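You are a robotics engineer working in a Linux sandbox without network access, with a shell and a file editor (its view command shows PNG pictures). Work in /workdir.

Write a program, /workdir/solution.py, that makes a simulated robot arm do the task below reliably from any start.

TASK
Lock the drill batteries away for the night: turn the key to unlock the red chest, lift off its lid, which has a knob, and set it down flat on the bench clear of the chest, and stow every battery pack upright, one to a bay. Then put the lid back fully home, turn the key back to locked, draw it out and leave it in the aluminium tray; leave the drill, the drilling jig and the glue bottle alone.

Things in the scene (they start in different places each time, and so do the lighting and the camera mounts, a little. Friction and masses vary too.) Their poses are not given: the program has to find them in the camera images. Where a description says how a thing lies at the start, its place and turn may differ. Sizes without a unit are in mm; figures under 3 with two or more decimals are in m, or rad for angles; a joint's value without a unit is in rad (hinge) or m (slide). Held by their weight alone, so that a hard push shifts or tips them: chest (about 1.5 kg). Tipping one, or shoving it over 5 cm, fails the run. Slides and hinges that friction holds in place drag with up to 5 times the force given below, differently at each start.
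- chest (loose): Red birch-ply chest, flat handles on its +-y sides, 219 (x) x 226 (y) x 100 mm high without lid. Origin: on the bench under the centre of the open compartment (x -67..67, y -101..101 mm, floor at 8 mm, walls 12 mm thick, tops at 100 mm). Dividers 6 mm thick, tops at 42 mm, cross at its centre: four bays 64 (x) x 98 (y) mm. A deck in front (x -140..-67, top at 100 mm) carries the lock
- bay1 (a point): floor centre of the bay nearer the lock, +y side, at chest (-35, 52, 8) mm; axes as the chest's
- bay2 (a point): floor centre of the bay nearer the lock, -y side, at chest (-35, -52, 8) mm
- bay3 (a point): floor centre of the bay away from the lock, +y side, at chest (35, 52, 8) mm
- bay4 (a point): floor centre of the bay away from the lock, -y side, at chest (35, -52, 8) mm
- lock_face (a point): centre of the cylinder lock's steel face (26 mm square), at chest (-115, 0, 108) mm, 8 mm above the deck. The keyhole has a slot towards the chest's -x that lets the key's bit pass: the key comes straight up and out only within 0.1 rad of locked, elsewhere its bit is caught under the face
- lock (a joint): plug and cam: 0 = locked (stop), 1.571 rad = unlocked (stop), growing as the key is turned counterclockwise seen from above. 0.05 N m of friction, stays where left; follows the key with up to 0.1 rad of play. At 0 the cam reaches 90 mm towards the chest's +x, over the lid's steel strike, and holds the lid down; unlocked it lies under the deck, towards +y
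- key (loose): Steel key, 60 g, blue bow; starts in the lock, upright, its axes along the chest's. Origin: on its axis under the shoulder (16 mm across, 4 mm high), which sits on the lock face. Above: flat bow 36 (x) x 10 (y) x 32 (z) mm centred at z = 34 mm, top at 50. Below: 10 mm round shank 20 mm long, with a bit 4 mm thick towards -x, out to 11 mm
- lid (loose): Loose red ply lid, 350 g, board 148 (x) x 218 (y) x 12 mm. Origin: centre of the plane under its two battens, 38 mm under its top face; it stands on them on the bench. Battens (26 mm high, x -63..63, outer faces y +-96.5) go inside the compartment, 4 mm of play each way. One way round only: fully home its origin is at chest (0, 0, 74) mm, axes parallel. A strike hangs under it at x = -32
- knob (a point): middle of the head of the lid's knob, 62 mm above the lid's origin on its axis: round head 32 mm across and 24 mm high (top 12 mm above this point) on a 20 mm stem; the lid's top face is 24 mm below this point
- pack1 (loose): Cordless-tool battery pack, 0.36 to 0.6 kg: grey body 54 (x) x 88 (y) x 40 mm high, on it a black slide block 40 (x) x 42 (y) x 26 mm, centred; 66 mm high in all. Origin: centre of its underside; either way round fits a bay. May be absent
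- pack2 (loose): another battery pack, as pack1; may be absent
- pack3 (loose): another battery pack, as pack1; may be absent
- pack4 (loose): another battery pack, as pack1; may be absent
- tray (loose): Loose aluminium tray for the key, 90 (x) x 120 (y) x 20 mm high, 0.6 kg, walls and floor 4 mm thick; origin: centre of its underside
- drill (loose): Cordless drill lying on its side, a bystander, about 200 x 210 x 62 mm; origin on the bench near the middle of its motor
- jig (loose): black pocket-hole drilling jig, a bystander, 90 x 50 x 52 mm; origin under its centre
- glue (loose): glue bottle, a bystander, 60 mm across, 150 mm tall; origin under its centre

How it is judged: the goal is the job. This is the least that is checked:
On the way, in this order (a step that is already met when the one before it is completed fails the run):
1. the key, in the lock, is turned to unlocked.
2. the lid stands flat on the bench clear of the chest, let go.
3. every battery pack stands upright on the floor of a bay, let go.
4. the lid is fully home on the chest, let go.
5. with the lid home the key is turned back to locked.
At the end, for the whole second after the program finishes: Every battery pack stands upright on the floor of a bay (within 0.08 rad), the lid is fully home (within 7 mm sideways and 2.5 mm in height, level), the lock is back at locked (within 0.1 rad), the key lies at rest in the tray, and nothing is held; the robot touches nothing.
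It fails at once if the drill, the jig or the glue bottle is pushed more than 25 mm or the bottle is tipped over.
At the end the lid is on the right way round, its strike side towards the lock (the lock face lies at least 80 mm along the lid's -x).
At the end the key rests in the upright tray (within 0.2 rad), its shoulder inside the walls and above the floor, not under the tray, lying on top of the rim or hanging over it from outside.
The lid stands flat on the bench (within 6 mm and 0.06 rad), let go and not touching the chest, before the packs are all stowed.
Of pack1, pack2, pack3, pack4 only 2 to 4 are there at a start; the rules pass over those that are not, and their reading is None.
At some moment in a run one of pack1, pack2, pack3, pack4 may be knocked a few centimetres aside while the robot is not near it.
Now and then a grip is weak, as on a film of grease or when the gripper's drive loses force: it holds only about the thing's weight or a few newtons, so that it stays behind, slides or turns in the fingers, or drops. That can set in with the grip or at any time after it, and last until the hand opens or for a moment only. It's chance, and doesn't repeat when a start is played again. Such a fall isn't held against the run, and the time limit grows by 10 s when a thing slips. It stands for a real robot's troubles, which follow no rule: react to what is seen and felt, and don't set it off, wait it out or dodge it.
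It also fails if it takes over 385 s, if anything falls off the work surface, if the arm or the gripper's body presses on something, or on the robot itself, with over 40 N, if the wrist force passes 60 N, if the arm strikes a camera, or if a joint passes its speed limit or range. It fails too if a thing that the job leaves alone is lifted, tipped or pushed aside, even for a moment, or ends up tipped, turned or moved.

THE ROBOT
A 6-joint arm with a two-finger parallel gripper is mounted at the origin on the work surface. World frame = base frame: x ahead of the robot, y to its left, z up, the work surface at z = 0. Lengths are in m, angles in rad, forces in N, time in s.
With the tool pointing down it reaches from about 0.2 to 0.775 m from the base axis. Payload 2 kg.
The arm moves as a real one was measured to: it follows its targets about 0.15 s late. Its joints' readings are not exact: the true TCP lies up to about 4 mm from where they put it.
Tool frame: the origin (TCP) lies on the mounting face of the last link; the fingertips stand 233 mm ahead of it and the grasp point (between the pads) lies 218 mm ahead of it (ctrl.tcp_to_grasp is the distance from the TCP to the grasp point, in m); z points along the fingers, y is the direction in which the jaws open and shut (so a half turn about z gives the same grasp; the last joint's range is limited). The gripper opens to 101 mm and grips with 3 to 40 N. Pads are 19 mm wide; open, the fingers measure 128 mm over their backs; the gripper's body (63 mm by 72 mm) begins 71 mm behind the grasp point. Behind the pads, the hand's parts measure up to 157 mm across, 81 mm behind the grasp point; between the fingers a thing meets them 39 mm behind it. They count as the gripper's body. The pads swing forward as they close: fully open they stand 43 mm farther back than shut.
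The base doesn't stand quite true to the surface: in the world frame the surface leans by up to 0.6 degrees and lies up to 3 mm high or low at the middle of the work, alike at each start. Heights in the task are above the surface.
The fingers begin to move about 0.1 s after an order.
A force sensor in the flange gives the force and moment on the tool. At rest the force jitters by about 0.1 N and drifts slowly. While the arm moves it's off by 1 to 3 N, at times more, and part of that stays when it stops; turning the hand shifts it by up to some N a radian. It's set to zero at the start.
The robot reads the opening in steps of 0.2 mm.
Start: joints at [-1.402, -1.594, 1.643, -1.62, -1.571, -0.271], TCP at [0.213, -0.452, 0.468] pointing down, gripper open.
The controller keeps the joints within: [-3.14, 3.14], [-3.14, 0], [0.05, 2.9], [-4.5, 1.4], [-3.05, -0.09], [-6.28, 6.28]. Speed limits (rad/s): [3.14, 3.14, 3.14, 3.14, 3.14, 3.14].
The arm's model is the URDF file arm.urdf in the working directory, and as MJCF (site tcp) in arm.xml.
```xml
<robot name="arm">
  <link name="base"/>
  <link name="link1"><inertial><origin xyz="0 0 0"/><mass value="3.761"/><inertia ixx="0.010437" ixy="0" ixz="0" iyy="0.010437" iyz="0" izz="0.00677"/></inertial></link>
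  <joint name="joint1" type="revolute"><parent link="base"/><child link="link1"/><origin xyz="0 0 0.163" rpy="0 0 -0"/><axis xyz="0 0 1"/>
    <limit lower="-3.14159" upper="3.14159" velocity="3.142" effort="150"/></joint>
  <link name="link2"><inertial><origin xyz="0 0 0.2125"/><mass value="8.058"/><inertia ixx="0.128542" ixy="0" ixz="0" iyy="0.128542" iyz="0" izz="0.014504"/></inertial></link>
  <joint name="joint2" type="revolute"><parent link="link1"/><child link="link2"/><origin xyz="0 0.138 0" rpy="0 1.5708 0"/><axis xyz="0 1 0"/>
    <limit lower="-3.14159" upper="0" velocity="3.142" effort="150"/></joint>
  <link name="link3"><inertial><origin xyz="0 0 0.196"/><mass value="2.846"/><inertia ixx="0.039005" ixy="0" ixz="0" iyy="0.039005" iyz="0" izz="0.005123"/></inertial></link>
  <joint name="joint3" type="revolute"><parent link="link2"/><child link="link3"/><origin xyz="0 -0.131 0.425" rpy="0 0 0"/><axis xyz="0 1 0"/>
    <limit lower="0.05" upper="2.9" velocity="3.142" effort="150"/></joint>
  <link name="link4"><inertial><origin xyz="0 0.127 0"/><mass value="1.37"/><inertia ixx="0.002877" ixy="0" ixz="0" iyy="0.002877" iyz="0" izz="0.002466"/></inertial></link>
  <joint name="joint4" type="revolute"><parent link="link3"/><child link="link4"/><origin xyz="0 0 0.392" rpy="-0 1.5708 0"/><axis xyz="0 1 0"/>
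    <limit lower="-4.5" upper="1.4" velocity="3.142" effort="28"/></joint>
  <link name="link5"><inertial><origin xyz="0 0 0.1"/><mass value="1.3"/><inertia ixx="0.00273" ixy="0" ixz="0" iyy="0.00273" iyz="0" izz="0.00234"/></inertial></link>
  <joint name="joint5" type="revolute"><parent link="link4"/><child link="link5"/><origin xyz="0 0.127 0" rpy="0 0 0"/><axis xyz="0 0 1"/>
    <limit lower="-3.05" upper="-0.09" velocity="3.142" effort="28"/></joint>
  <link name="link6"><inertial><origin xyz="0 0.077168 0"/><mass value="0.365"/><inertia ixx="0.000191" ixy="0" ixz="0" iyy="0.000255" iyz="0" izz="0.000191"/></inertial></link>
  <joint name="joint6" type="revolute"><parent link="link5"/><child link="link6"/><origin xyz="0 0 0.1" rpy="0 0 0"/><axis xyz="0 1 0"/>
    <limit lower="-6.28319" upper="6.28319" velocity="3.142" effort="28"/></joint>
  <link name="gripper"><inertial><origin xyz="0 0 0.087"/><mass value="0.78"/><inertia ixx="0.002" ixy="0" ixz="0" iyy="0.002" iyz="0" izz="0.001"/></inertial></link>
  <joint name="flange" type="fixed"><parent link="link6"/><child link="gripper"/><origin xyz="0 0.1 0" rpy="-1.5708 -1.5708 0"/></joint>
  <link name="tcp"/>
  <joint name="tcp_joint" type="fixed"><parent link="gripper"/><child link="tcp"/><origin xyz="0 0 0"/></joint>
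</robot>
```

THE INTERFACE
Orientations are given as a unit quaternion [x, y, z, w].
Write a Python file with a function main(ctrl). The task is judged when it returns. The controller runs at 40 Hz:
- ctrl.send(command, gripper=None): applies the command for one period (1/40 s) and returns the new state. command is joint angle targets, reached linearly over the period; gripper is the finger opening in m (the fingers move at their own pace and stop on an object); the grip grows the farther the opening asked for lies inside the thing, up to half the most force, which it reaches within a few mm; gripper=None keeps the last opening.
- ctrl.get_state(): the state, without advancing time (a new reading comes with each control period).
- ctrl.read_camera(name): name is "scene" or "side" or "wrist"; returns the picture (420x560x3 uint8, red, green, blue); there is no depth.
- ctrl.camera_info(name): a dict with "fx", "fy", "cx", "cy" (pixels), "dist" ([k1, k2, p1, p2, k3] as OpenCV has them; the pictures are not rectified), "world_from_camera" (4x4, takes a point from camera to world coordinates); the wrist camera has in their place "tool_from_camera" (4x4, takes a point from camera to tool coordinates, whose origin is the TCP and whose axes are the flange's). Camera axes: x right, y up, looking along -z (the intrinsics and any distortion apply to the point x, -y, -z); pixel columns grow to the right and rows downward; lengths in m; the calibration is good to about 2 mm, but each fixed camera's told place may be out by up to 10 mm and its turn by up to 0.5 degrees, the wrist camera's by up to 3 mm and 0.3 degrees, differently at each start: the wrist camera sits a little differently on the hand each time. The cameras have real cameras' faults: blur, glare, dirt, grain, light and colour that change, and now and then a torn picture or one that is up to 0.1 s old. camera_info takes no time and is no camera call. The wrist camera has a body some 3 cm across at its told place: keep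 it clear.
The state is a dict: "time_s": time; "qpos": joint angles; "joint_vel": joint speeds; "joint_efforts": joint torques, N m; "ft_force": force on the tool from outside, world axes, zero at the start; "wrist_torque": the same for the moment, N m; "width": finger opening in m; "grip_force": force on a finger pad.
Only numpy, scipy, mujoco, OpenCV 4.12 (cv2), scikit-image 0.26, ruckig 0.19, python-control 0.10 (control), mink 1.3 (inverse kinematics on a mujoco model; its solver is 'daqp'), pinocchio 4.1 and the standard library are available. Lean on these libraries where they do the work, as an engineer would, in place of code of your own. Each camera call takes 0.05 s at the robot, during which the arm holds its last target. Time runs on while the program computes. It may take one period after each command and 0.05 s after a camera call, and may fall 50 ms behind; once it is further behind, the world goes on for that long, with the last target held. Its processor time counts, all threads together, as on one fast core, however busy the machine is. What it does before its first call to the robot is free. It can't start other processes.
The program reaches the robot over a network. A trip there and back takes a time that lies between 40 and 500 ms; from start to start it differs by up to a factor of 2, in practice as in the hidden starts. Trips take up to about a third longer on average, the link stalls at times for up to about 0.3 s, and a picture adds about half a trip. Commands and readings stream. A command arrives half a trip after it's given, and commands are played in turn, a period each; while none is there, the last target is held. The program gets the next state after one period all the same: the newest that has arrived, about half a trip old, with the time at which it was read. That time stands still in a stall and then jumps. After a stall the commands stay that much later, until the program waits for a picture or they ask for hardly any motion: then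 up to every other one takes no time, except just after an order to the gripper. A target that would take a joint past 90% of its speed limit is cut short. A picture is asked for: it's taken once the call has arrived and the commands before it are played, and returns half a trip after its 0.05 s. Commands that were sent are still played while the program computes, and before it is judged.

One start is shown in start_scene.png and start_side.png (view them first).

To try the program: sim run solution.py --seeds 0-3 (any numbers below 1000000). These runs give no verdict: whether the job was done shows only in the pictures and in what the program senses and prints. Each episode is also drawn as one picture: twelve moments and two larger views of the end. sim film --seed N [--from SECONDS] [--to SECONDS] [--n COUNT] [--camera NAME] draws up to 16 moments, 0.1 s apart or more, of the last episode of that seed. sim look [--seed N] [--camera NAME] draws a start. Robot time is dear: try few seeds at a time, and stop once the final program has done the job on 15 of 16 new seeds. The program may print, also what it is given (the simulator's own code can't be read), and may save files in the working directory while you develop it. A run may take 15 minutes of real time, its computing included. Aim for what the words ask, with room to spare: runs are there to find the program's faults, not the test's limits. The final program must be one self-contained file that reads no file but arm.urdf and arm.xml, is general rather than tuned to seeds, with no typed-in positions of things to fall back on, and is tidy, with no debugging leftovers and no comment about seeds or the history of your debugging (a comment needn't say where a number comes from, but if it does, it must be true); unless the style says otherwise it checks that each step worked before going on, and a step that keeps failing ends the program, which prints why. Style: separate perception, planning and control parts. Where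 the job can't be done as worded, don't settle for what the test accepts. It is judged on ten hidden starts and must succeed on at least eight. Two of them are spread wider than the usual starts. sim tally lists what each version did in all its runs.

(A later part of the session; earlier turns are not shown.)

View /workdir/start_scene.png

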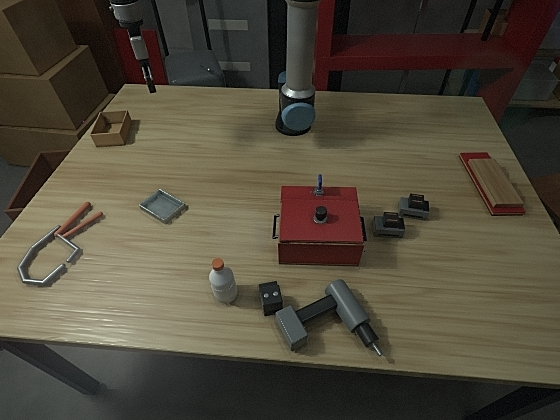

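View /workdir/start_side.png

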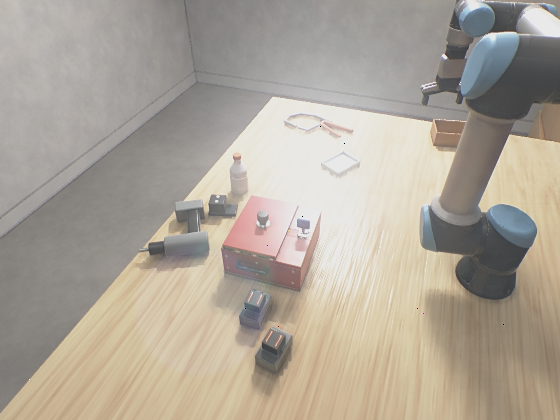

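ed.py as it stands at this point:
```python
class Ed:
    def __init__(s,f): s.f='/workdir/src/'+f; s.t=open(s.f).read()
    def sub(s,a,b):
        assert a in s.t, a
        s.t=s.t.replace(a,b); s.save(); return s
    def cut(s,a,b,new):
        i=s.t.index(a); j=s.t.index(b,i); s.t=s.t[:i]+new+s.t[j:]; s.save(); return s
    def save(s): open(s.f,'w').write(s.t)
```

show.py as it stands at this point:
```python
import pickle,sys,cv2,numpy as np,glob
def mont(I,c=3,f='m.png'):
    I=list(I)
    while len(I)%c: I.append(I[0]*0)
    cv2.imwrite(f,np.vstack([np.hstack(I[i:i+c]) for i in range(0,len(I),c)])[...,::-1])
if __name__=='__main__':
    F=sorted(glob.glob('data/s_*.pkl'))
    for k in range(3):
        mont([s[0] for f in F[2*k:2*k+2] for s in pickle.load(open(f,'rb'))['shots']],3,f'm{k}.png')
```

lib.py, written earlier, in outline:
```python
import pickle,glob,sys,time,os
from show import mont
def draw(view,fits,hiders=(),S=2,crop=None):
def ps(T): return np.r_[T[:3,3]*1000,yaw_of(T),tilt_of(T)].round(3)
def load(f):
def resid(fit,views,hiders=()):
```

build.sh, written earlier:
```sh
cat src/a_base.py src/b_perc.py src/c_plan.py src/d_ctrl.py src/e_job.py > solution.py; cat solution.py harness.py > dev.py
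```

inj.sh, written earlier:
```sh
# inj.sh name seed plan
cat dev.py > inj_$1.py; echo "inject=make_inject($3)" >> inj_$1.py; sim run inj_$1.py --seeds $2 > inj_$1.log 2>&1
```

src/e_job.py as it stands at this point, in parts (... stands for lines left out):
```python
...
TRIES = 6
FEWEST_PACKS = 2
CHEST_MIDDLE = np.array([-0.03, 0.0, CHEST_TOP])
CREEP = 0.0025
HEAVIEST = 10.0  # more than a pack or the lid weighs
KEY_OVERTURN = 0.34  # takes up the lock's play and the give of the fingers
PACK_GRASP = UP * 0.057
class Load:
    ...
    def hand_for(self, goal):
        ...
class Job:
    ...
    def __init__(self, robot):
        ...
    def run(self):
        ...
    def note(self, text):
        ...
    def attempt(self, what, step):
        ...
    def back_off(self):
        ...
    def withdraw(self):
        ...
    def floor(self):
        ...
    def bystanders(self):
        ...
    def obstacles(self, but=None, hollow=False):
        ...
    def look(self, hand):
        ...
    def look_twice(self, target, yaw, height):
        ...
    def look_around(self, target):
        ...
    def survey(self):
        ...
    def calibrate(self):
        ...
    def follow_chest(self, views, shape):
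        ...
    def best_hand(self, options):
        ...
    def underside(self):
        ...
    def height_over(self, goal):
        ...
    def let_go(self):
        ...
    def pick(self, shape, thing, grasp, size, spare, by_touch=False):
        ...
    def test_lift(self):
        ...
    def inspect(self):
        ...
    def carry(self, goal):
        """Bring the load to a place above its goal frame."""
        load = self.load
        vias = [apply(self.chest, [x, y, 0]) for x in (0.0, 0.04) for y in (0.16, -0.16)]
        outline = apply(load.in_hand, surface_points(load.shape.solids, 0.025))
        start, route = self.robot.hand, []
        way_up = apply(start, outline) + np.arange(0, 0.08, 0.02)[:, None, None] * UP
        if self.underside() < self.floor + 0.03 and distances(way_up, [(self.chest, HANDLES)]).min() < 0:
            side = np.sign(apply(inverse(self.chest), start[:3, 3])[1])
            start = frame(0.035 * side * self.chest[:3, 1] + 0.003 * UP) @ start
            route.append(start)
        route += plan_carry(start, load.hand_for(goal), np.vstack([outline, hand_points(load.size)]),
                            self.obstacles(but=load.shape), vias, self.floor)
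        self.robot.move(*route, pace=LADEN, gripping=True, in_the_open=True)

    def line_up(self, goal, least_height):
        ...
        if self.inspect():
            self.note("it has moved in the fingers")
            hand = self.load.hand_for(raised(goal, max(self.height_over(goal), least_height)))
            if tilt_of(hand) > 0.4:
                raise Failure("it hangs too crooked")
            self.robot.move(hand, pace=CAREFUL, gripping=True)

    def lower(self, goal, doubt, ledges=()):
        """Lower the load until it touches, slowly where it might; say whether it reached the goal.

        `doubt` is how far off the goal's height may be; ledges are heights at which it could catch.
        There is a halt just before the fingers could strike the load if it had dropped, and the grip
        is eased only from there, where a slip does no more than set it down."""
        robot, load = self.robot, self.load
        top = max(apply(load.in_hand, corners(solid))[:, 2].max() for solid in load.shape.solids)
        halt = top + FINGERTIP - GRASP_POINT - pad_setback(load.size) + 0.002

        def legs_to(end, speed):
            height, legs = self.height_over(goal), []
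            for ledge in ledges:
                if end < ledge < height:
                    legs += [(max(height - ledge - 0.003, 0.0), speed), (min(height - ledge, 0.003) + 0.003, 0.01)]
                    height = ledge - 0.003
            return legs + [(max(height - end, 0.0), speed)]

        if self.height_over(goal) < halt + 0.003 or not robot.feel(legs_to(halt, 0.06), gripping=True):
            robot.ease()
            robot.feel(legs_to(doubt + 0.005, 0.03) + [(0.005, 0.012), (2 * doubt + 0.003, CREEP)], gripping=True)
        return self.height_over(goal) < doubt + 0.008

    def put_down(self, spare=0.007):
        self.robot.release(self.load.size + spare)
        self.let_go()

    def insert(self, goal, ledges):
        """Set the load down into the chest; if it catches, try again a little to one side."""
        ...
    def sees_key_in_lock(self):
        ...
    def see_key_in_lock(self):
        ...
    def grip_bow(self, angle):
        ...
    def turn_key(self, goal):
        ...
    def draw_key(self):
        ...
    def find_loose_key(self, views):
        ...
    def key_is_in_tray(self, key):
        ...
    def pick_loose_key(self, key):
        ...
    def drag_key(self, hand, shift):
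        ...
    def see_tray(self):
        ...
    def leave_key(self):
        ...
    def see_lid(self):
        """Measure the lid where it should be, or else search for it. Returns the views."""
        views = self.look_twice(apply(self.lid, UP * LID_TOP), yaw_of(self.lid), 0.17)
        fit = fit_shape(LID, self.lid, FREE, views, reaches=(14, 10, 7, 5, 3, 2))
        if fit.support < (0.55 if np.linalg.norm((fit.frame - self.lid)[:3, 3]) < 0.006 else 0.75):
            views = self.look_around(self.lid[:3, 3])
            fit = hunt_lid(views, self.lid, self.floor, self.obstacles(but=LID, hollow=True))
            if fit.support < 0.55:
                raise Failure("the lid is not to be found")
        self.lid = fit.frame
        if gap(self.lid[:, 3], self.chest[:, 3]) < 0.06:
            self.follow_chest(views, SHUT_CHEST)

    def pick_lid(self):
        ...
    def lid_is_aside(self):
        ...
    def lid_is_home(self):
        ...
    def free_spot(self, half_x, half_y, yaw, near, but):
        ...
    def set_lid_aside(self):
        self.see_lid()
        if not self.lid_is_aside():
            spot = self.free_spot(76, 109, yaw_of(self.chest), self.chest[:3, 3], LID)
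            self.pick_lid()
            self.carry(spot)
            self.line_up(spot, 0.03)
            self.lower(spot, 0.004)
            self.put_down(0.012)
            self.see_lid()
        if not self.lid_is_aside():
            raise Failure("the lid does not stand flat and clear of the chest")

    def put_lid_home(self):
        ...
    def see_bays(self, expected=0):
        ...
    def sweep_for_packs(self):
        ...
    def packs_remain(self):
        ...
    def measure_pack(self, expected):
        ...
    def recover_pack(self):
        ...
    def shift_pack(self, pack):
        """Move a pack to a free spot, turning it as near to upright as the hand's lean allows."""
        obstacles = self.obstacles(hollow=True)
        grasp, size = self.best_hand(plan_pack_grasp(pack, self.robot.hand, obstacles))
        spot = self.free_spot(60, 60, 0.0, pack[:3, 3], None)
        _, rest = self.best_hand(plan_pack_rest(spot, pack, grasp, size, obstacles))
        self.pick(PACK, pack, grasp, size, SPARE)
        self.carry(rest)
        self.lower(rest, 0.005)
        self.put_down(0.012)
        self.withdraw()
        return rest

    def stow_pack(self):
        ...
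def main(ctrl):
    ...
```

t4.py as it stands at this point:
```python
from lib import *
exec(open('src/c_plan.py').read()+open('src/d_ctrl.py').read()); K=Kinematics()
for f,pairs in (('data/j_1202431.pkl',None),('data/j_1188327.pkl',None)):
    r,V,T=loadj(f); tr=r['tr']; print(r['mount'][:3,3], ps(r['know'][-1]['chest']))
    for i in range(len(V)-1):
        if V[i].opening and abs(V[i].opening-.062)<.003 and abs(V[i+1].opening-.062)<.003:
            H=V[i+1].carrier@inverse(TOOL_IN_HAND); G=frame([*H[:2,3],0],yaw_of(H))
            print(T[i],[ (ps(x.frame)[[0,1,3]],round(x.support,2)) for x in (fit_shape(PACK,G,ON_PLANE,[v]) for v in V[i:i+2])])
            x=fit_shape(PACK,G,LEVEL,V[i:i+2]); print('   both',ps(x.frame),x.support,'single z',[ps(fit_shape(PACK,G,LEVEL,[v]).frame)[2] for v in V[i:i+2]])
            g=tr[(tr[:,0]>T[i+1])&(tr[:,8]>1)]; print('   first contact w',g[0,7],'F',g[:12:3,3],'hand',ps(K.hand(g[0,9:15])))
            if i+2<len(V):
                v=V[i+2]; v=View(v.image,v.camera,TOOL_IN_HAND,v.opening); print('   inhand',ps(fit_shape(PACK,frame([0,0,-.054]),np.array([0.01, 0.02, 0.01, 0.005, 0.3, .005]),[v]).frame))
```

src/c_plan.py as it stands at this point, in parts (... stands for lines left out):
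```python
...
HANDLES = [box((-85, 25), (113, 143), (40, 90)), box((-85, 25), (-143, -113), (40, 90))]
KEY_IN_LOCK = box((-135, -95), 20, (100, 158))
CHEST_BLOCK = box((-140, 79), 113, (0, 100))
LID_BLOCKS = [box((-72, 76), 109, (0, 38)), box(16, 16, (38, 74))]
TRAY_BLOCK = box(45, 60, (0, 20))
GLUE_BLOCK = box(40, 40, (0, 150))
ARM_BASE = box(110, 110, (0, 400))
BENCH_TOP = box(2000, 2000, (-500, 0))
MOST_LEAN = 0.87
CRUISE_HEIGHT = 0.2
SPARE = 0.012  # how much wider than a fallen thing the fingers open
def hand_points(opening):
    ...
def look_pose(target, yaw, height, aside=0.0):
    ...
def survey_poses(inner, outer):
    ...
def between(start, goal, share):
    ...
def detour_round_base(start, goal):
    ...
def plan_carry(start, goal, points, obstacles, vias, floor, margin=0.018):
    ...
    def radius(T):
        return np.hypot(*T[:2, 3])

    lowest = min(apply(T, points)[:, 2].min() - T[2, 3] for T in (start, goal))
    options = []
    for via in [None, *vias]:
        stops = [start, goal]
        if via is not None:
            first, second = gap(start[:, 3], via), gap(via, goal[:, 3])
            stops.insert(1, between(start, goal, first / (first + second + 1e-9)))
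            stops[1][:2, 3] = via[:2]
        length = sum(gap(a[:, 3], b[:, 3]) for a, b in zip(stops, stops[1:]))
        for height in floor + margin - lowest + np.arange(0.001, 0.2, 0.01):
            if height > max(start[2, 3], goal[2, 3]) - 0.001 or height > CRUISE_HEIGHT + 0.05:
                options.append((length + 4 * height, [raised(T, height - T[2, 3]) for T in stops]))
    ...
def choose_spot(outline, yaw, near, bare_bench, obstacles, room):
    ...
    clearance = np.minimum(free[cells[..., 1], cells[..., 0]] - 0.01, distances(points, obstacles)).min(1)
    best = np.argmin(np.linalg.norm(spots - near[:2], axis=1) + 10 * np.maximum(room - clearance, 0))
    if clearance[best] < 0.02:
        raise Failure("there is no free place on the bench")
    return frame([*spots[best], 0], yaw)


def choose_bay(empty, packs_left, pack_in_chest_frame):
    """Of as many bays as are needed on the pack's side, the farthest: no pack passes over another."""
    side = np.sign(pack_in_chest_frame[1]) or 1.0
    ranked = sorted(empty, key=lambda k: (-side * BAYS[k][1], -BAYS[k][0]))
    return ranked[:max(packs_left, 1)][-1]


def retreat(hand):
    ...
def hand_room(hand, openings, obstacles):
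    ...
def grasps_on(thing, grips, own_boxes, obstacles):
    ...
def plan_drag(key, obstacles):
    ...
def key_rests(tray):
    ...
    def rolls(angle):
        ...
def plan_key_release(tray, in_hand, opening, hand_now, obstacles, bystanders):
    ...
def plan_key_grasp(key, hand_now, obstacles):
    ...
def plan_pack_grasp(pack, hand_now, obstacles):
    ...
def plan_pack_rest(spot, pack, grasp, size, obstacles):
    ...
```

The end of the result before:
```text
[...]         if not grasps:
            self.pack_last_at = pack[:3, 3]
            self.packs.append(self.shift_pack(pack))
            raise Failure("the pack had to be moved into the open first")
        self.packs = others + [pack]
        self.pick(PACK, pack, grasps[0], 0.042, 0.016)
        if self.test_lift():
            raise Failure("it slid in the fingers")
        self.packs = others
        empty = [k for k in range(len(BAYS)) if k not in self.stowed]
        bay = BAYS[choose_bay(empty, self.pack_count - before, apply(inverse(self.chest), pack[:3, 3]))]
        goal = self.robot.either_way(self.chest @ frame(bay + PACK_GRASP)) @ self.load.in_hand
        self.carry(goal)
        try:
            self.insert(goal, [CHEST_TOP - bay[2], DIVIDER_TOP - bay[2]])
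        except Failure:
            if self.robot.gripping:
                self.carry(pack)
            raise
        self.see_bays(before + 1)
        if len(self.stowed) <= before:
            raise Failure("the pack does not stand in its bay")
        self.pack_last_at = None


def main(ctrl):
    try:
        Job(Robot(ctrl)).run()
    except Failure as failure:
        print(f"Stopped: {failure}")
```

```bash
cd /workdir; python - <<'E'
from ed import Ed
j=Ed('e_job.py').sub(' search for it. Returns the views."""',' search for it."""').sub('self.put_down(0.012)','self.put_down(SPARE)')
E
sh build.sh
cat dev.py > inj_d.py; cat >> inj_d.py <<'E'
base=make_inject({('key',2):(0.5,0.002)})
def inject():
    global plan_key_grasp
    base(); ins,feel,pk=Job.insert,Robot.feel,plan_key_grasp; n={'i':0,'k':0,'g':0}
    def i2(self,goal,ledges):
        n['i']+=1
        if n['i']==1: goal=frame(0.0072*self.chest[:3,0]*np.sign(-apply(inverse(self.chest),goal[:3,3])[0]))@goal
        if self.load.shape is LID: goal=frame(0.006*self.chest[:3,1])@goal
        self.robot.move(self.load.hand_for(raised(goal,self.height_over(goal))),pace=CAREFUL); return ins(self,goal,ledges)
    def f2(self,legs,push=3.0,gripping=False):
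        if push==8.0 and n['k']==0:
            n['k']=1; self.opening=0.013; r=feel(self,legs,push,gripping); self.opening=0.0; self.wait(1); return r
        return feel(self,legs,push,gripping)
    def p2(*a):
        n['g']+=1; return [] if n['g']==1 else pk(*a)
    Job.insert,Robot.feel,plan_key_grasp=i2,f2,p2
E
sim run inj_d.py --seeds 8 > inj_d.log &
sh inj.sh e 3 "{('pack',1):(0.97,0.002),('pack',2):(0.5,0.00045),('lid',1):(0.55,0.002)}" &
for s in $(seq 200 223); do sim look --seed $s; done | sed 's/picture: //' > looks.txt; python -c "
import cv2
from show import mont
mont([cv2.resize(cv2.imread(f.strip())[60:380,60:560,::-1],(400,256)) for f in open('looks.txt')],4)"
wait; cat inj_d.log inj_e.log
```

View /workdir/m.png

```text
seed 8: stopped at 91.28 s: the force at the wrist passed 60 N (91.28 s, 3.59 s of it while the program computed)
  peaks (forces smoothed over 0.04 s; joint_speed as a share of its limit): {'wrist_N': 61.1, 'joint_speed': 0.67}
  printed:
     18.1 s  done: survey the bench
     31.6 s  done: measure the chest
     44.1 s  done: unlock the chest
     70.8 s  done: set the lid aside
     73.1 s  done: look into the chest
     73.1 s  done: count the packs
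    data/j_1204170.pkl
seed 8 drawn, picture: /workdir/pics/film_26_8.png
1 run
seed 3: ran (161.18 s, 43.11 s of it while the program computed)
  peaks (forces smoothed over 0.04 s; joint_speed as a share of its limit): {'wrist_N': 11.97, 'joint_speed': 0.68}
  printed:
     17.7 s  done: survey the bench
     30.8 s  done: measure the chest
     43.4 s  done: unlock the chest
    INJECT 54.5
     56.3 s  failed to set the lid aside: it slipped out of the fingers
     68.4 s  failed to set the lid aside: the lid is not to be found
     90.3 s  failed to set the lid aside: the lid is not to be found
    108.4 s  failed to set the lid aside: the lid is not to be found
    127.8 s  failed to set the lid aside: the lid is not to be found
    149.8 s  failed to set the lid aside: the lid is not to be found
    Stopped: could not set the lid aside in 6 tries: the lid is not to be found
    data/j_1192016.pkl
seed 3 drawn, picture: /workdir/pics/film_27_3.png
1 run
```

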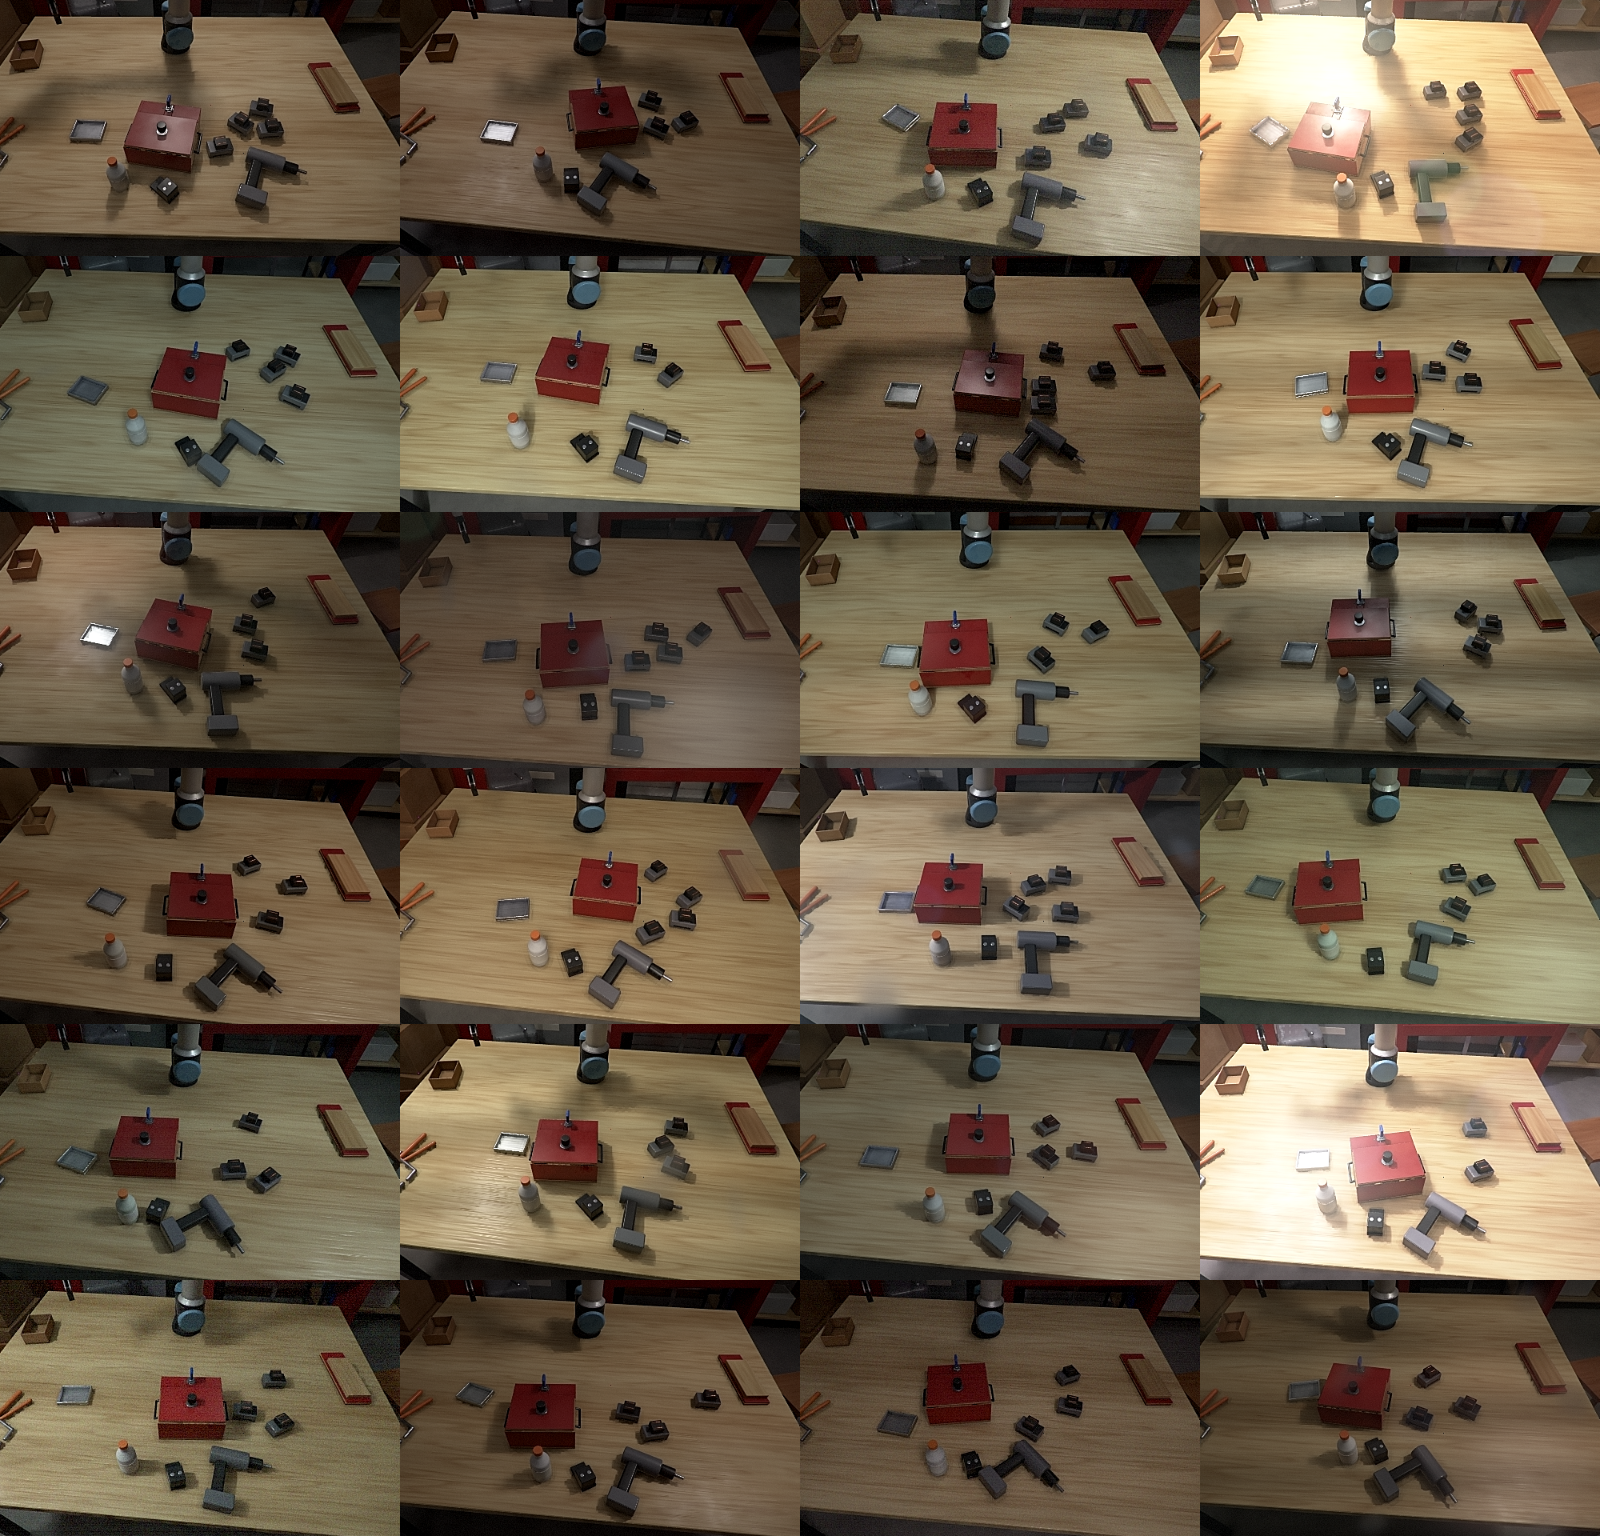

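```bash
cd /workdir; python - <<'E'
from lib import *
exec(open('src/c_plan.py').read()+open('src/d_ctrl.py').read()); K=Kinematics()
r,V,T=loadj('data/j_1204170.pkl'); tr=r['tr']
for row in tr[-50::2]: print(row[[0,1,2,3,7,8]].round(3),ps(K.hand(row[9:15]))[2],ps(K.hand(row[15:21]))[2])
r,V,T=loadj('data/j_1192016.pkl'); mont([v.image for v in V[18:24]],3)
E
```

View /workdir/m.png

```text
[89.742  4.632 -0.552 -3.556  0.041 20.334] 141.773 103.292
[89.742  4.632 -0.552 -3.556  0.041 20.334] 141.773 102.545
[89.983  4.572  0.642 -4.482  0.041 20.338] 128.302 102.045
[90.033  4.539  0.796 -3.612  0.041 20.339] 125.348 101.545
[90.1    3.653  0.701 -4.88   0.041 20.349] 121.597 101.045
[90.15   4.359 -0.053 -4.26   0.041 20.339] 119.736 100.545
[90.192  4.485 -0.188 -3.388  0.041 20.331] 118.394 100.045
[90.217  4.128 -0.025 -3.49   0.041 20.331] 117.44 99.545
[90.267  3.681  0.266 -3.616  0.041 20.332] 115.208 99.045
[90.35   4.196  0.117 -4.212  0.041 20.336] 110.797 98.545
[90.4    5.018  0.041 -4.211  0.041 20.34 ] 108.067 98.045
[90.45   4.489  0.841 -4.519  0.041 20.343] 105.734 97.286
[90.5    4.804  0.469 -4.859  0.041 20.342] 104.053 95.492
[90.55   4.491  0.07  -3.994  0.041 20.34 ] 102.868 92.662
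[90.592  4.932  0.29  -4.135  0.041 20.338] 102.16 89.573
[90.642  4.686  0.367 -4.195  0.041 20.337] 101.478 87.41
[90.692  4.583  0.694 -4.266  0.041 20.337] 100.907 86.483
[90.742  4.518  0.728 -4.405  0.041 20.337] 100.363 86.483
[90.792  4.493  0.112 -3.899  0.041 20.336] 99.834 86.483
[90.842  3.406  0.427  1.044  0.041 20.905] 99.354 86.483
[90.892  2.274  0.032  5.449  0.041 21.27 ] 99.209 95.052
[90.942  0.454  0.46  11.068  0.041 21.913] 99.072 99.354
[90.967 -0.717  0.092 14.053  0.041 22.293] 99.005 99.354
[91.017 -4.121  0.177 25.707  0.041 23.516] 98.754 99.354
[91.067 -5.552 -0.315 31.397  0.041 24.181] 98.135 99.354
```

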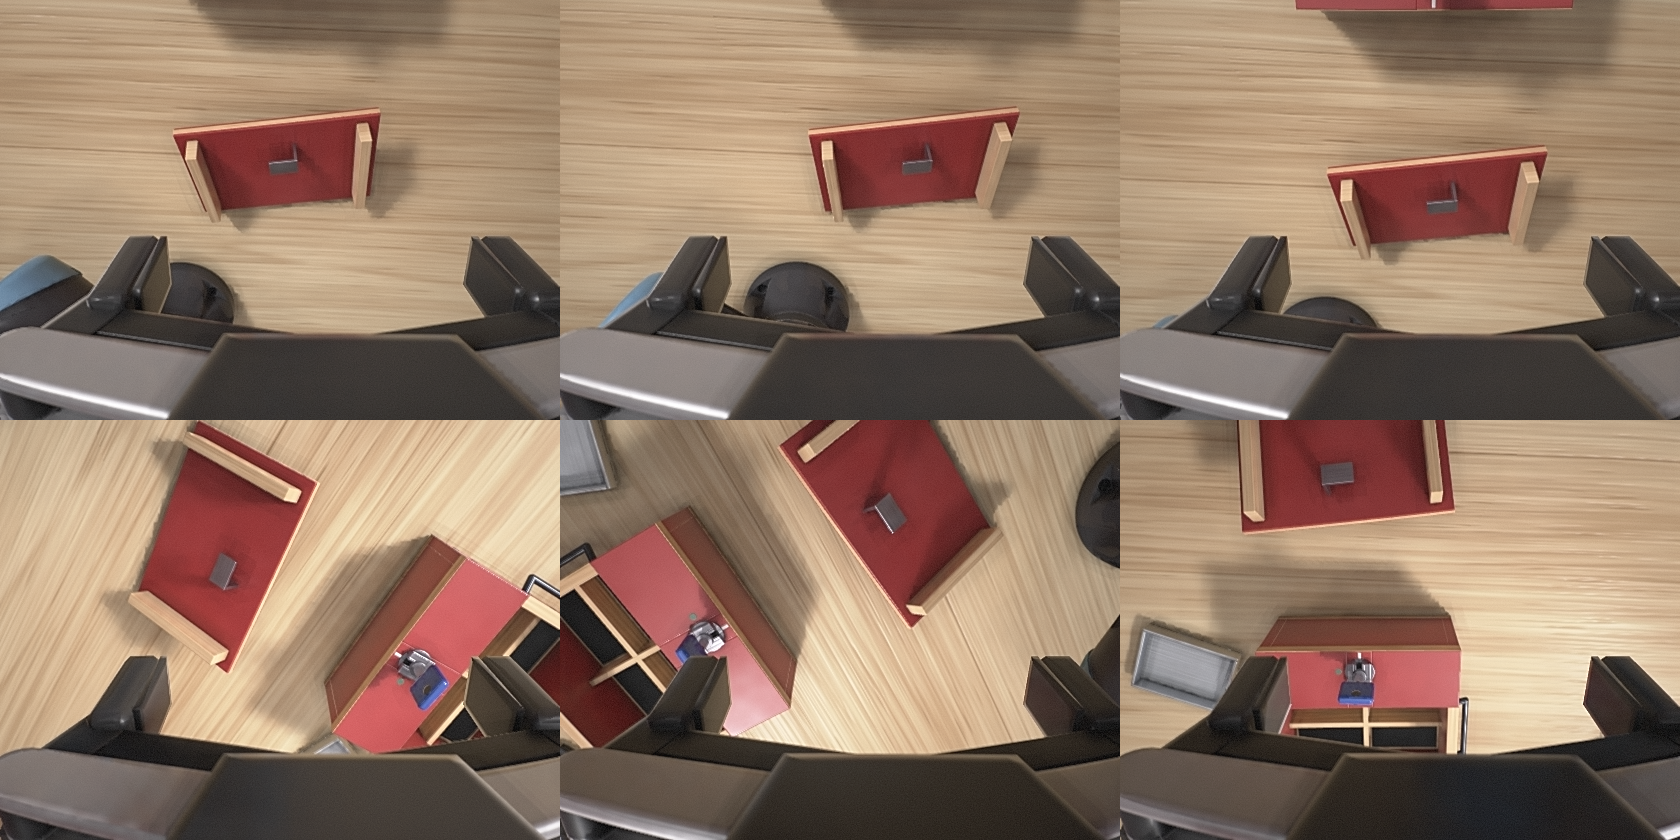

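```bash
cd /workdir; python - <<'E'
from ed import Ed
j=Ed('e_job.py')
j.cut('    def lower(','    def put_down','''    def lower(self, goal, doubt, ledges=()):
        """Lower the load until it touches, slowly where it might; say whether it reached the goal.

        `doubt` is how far off the goal's height may be; ledges are heights at which it could catch.
        The readings come late, so the hand halts just past each ledge, and also just before the
        fingers could strike the load if it had dropped."""
        robot, load = self.robot, self.load
        top = max(apply(load.in_hand, corners(solid))[:, 2].max() for solid in load.shape.solids)
        overlap = top + FINGERTIP - GRASP_POINT - pad_setback(load.size)
        halts = [(ledge + 0.003, 0.006) for ledge in ledges] + [(overlap + 0.002, 0.0)]
        if ledges:
            robot.ease()
        for height, slowly in sorted(halts, reverse=True):
            quickly = max(self.height_over(goal) - height, 0.0)
            if quickly + slowly > 0.003 and robot.feel([(quickly, 0.06), (slowly, 0.01)], gripping=True):
                break
        else:
            robot.ease()
            quickly = max(self.height_over(goal) - doubt - 0.005, 0.0)
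            robot.feel([(quickly, 0.03), (0.005, 0.012), (2 * doubt + 0.003, CREEP)], gripping=True)
        return self.height_over(goal) < doubt + 0.008

''')
j.sub('for x in (0.0, 0.04) for y in (0.16, -0.16)]','for x in (0.0, 0.04) for y in (0.16, -0.16, 0.23, -0.23)]')
j.sub('''            spot = self.free_spot(76, 109, yaw_of(self.chest), self.chest[:3, 3], LID)
''','''            spot = self.free_spot(76, 109, yaw_of(self.chest), lid_side(self.chest, self.packs), LID)
''')
c=Ed('c_plan.py').sub('length + 4 * height','length + 8 * height')
c.sub('def choose_bay','''def lid_side(chest, packs):
    """A point beside the chest, away from the packs: the lid gets there low, without crossing the key."""
    side = np.sign(sum(apply(inverse(chest), pack[:3, 3])[1] for pack in packs)) or 1.0
    return apply(chest, [-0.1, -0.3 * side, 0])


def choose_bay''')
E
tail -18 inj_d.py > d_tail.txt; sed -n '/^base=make_inject/,$p' inj_d.py > d_tail.txt; sh build.sh; cat dev.py d_tail.txt > inj_d.py
sim run inj_d.py --seeds 8 > inj_d.log &
sh inj.sh e 3 "{('pack',1):(0.97,0.002),('lid',1):(0.3,0.002)}" &
sh inj.sh f 206 "{('lid',2):(0.75,0.002)}" &
wait; cat inj_d.log inj_e.log inj_f.log
```

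```text
seed 8: stopped at 385.01 s: out of time (385.01 s, 16.66 s of it while the program computed)
  peaks (forces smoothed over 0.04 s; joint_speed as a share of its limit): {'wrist_N': 31.11, 'joint_speed': 0.7}
  printed:
     18.1 s  done: survey the bench
     32.6 s  done: measure the chest
     38.0 s  failed to unlock the chest: a poor grip: 10 mm wide, 2 N
     44.5 s  failed to unlock the chest: a poor grip: 10 mm wide, 3 N
     57.8 s  done: unlock the chest
     84.5 s  done: set the lid aside
     86.9 s  done: look into the chest
     86.9 s  done: count the packs
    106.4 s  it caught on the way in
    114.0 s  it caught on the way in
    122.5 s  it caught on the way in
    130.2 s  it caught on the way in
    141.1 s  failed to stow a pack: it does not go in
    201.0 s  done: stow a pack
    201.0 s  done: count the packs
    236.5 s  done: stow a pack
    249.8 s  done: count the packs
    267.6 s  it caught on the way in
    271.1 s  it caught on the way in
    274.8 s  it caught on the way in
    278.5 s  it caught on the way in
    290.5 s  done: put the lid home
    294.6 s  done: measure the tray
    308.7 s  done: lock the chest
    316.0 s  failed to leave the key in the tray: it slipped out of the fingers
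    INJECT 324.5
    326.9 s  failed to leave the key in the tray: it slipped out of the fingers
    354.0 s  failed to leave the key in the tray: the key had to be drawn into the open first
    data/j_1204170.pkl
seed 8 drawn, picture: /workdir/pics/film_28_8.png
1 run
seed 3: ran (211.62 s, 35.25 s of it while the program computed)
  peaks (forces smoothed over 0.04 s; joint_speed as a share of its limit): {'wrist_N': 14.07, 'joint_speed': 0.7}
  printed:
     17.7 s  done: survey the bench
     32.2 s  done: measure the chest
     44.6 s  done: unlock the chest
    INJECT 55.8
     58.1 s  failed to set the lid aside: it slipped out of the fingers
     87.3 s  failed to set the lid aside: it slipped out of the fingers
    114.4 s  done: set the lid aside
    117.1 s  done: look into the chest
    117.1 s  done: count the packs
    INJECT 130.3
    131.9 s  failed to stow a pack: it slipped out of the fingers
    145.0 s  failed to stow a pack: the hand does not fit there
    159.4 s  failed to stow a pack: the hand does not fit there
    175.9 s  failed to stow a pack: the hand does not fit there
    189.8 s  failed to stow a pack: the hand does not fit there
    206.2 s  failed to stow a pack: the hand does not fit there
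    Stopped: could not stow a pack in 6 tries: the hand does not fit there
    data/j_1192016.pkl
seed 3 drawn, picture: /workdir/pics/film_29_3.png
1 run
seed 206: ran (321.12 s, 21.36 s of it while the program computed)
  peaks (forces smoothed over 0.04 s; joint_speed as a share of its limit): {'wrist_N': 20.25, 'joint_speed': 0.68}
  printed:
     18.7 s  done: survey the bench
     33.4 s  done: measure the chest
     47.2 s  done: unlock the chest
     57.5 s  failed to set the lid aside: it slid in the fingers
     89.0 s  done: set the lid aside
     91.5 s  done: look into the chest
     91.5 s  done: count the packs
    121.6 s  done: stow a pack
    121.6 s  done: count the packs
    151.4 s  done: stow a pack
    151.4 s  done: count the packs
    182.9 s  done: stow a pack
    182.9 s  done: count the packs
    218.7 s  done: stow a pack
    218.7 s  done: count the packs
    INJECT 230.5
    232.6 s  failed to put the lid home: it slipped out of the fingers
    277.8 s  done: put the lid home
    282.3 s  done: measure the tray
    296.4 s  done: lock the chest
    317.1 s  done: leave the key in the tray
    data/j_1184054.pkl
seed 206 drawn, picture: /workdir/pics/film_30_206.png
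1 run
```

```bash
cd /workdir; python - <<'E'
from lib import *
I=[]
r,V,T=loadj('data/j_1192016.pkl'); T=np.array(T); print(T); I+=[V[np.argmin(abs(T-t))].image for t in (60,89,135,137.5,140,145)]
r,V,T=loadj('data/j_1204170.pkl'); T=np.array(T); print(T); I+=[V[np.argmin(abs(T-t))].image for t in (130,160,333,360,366,385)]
mont(I,4)
E
```

View /workdir/m.png

View /workdir/pics/film_28_8.png

```text
[  0.3   0.8   4.6   6.8   9.   11.   13.2  15.5  17.7  24.3  26.9  29.6  32.2  34.1  44.6  47.4  49.1  54.7  61.6  63.4  65.   68.2  71.2  85.5  91.3  93.4
  99.3 102.4 112.6 114.4 117.1 119.9 121.6 127.8 135.3 137.1 140.2 145.  151.3 153.2 156.3 159.4 165.8 167.8 171.  175.9 181.8 183.6 186.7 189.8 196.4 198.4
 201.4 206.2]
[  0.4   1.    5.    7.2   9.5  11.7  13.8  15.9  18.1  24.7  27.4  30.1  32.6  34.5  40.7  47.1  57.8  60.4  62.1  67.9  71.8  82.9  84.5  86.9  89.   90.8
  97.1 101.4 108.9 117.5 125.1 133.6 160.4 162.5 165.6 168.8 174.3 176.  182.3 186.9 201.  203.8 205.6 207.6 209.3 215.6 222.2 236.5 238.9 241.  243.1 245.3
 247.5 249.8 253.6 255.3 260.8 265.7 269.3 273.  276.6 280.1 288.8 290.5 292.9 294.6 298.  308.7 318.  331.1 334.2 337.2 357.4 360.4 363.6]
```

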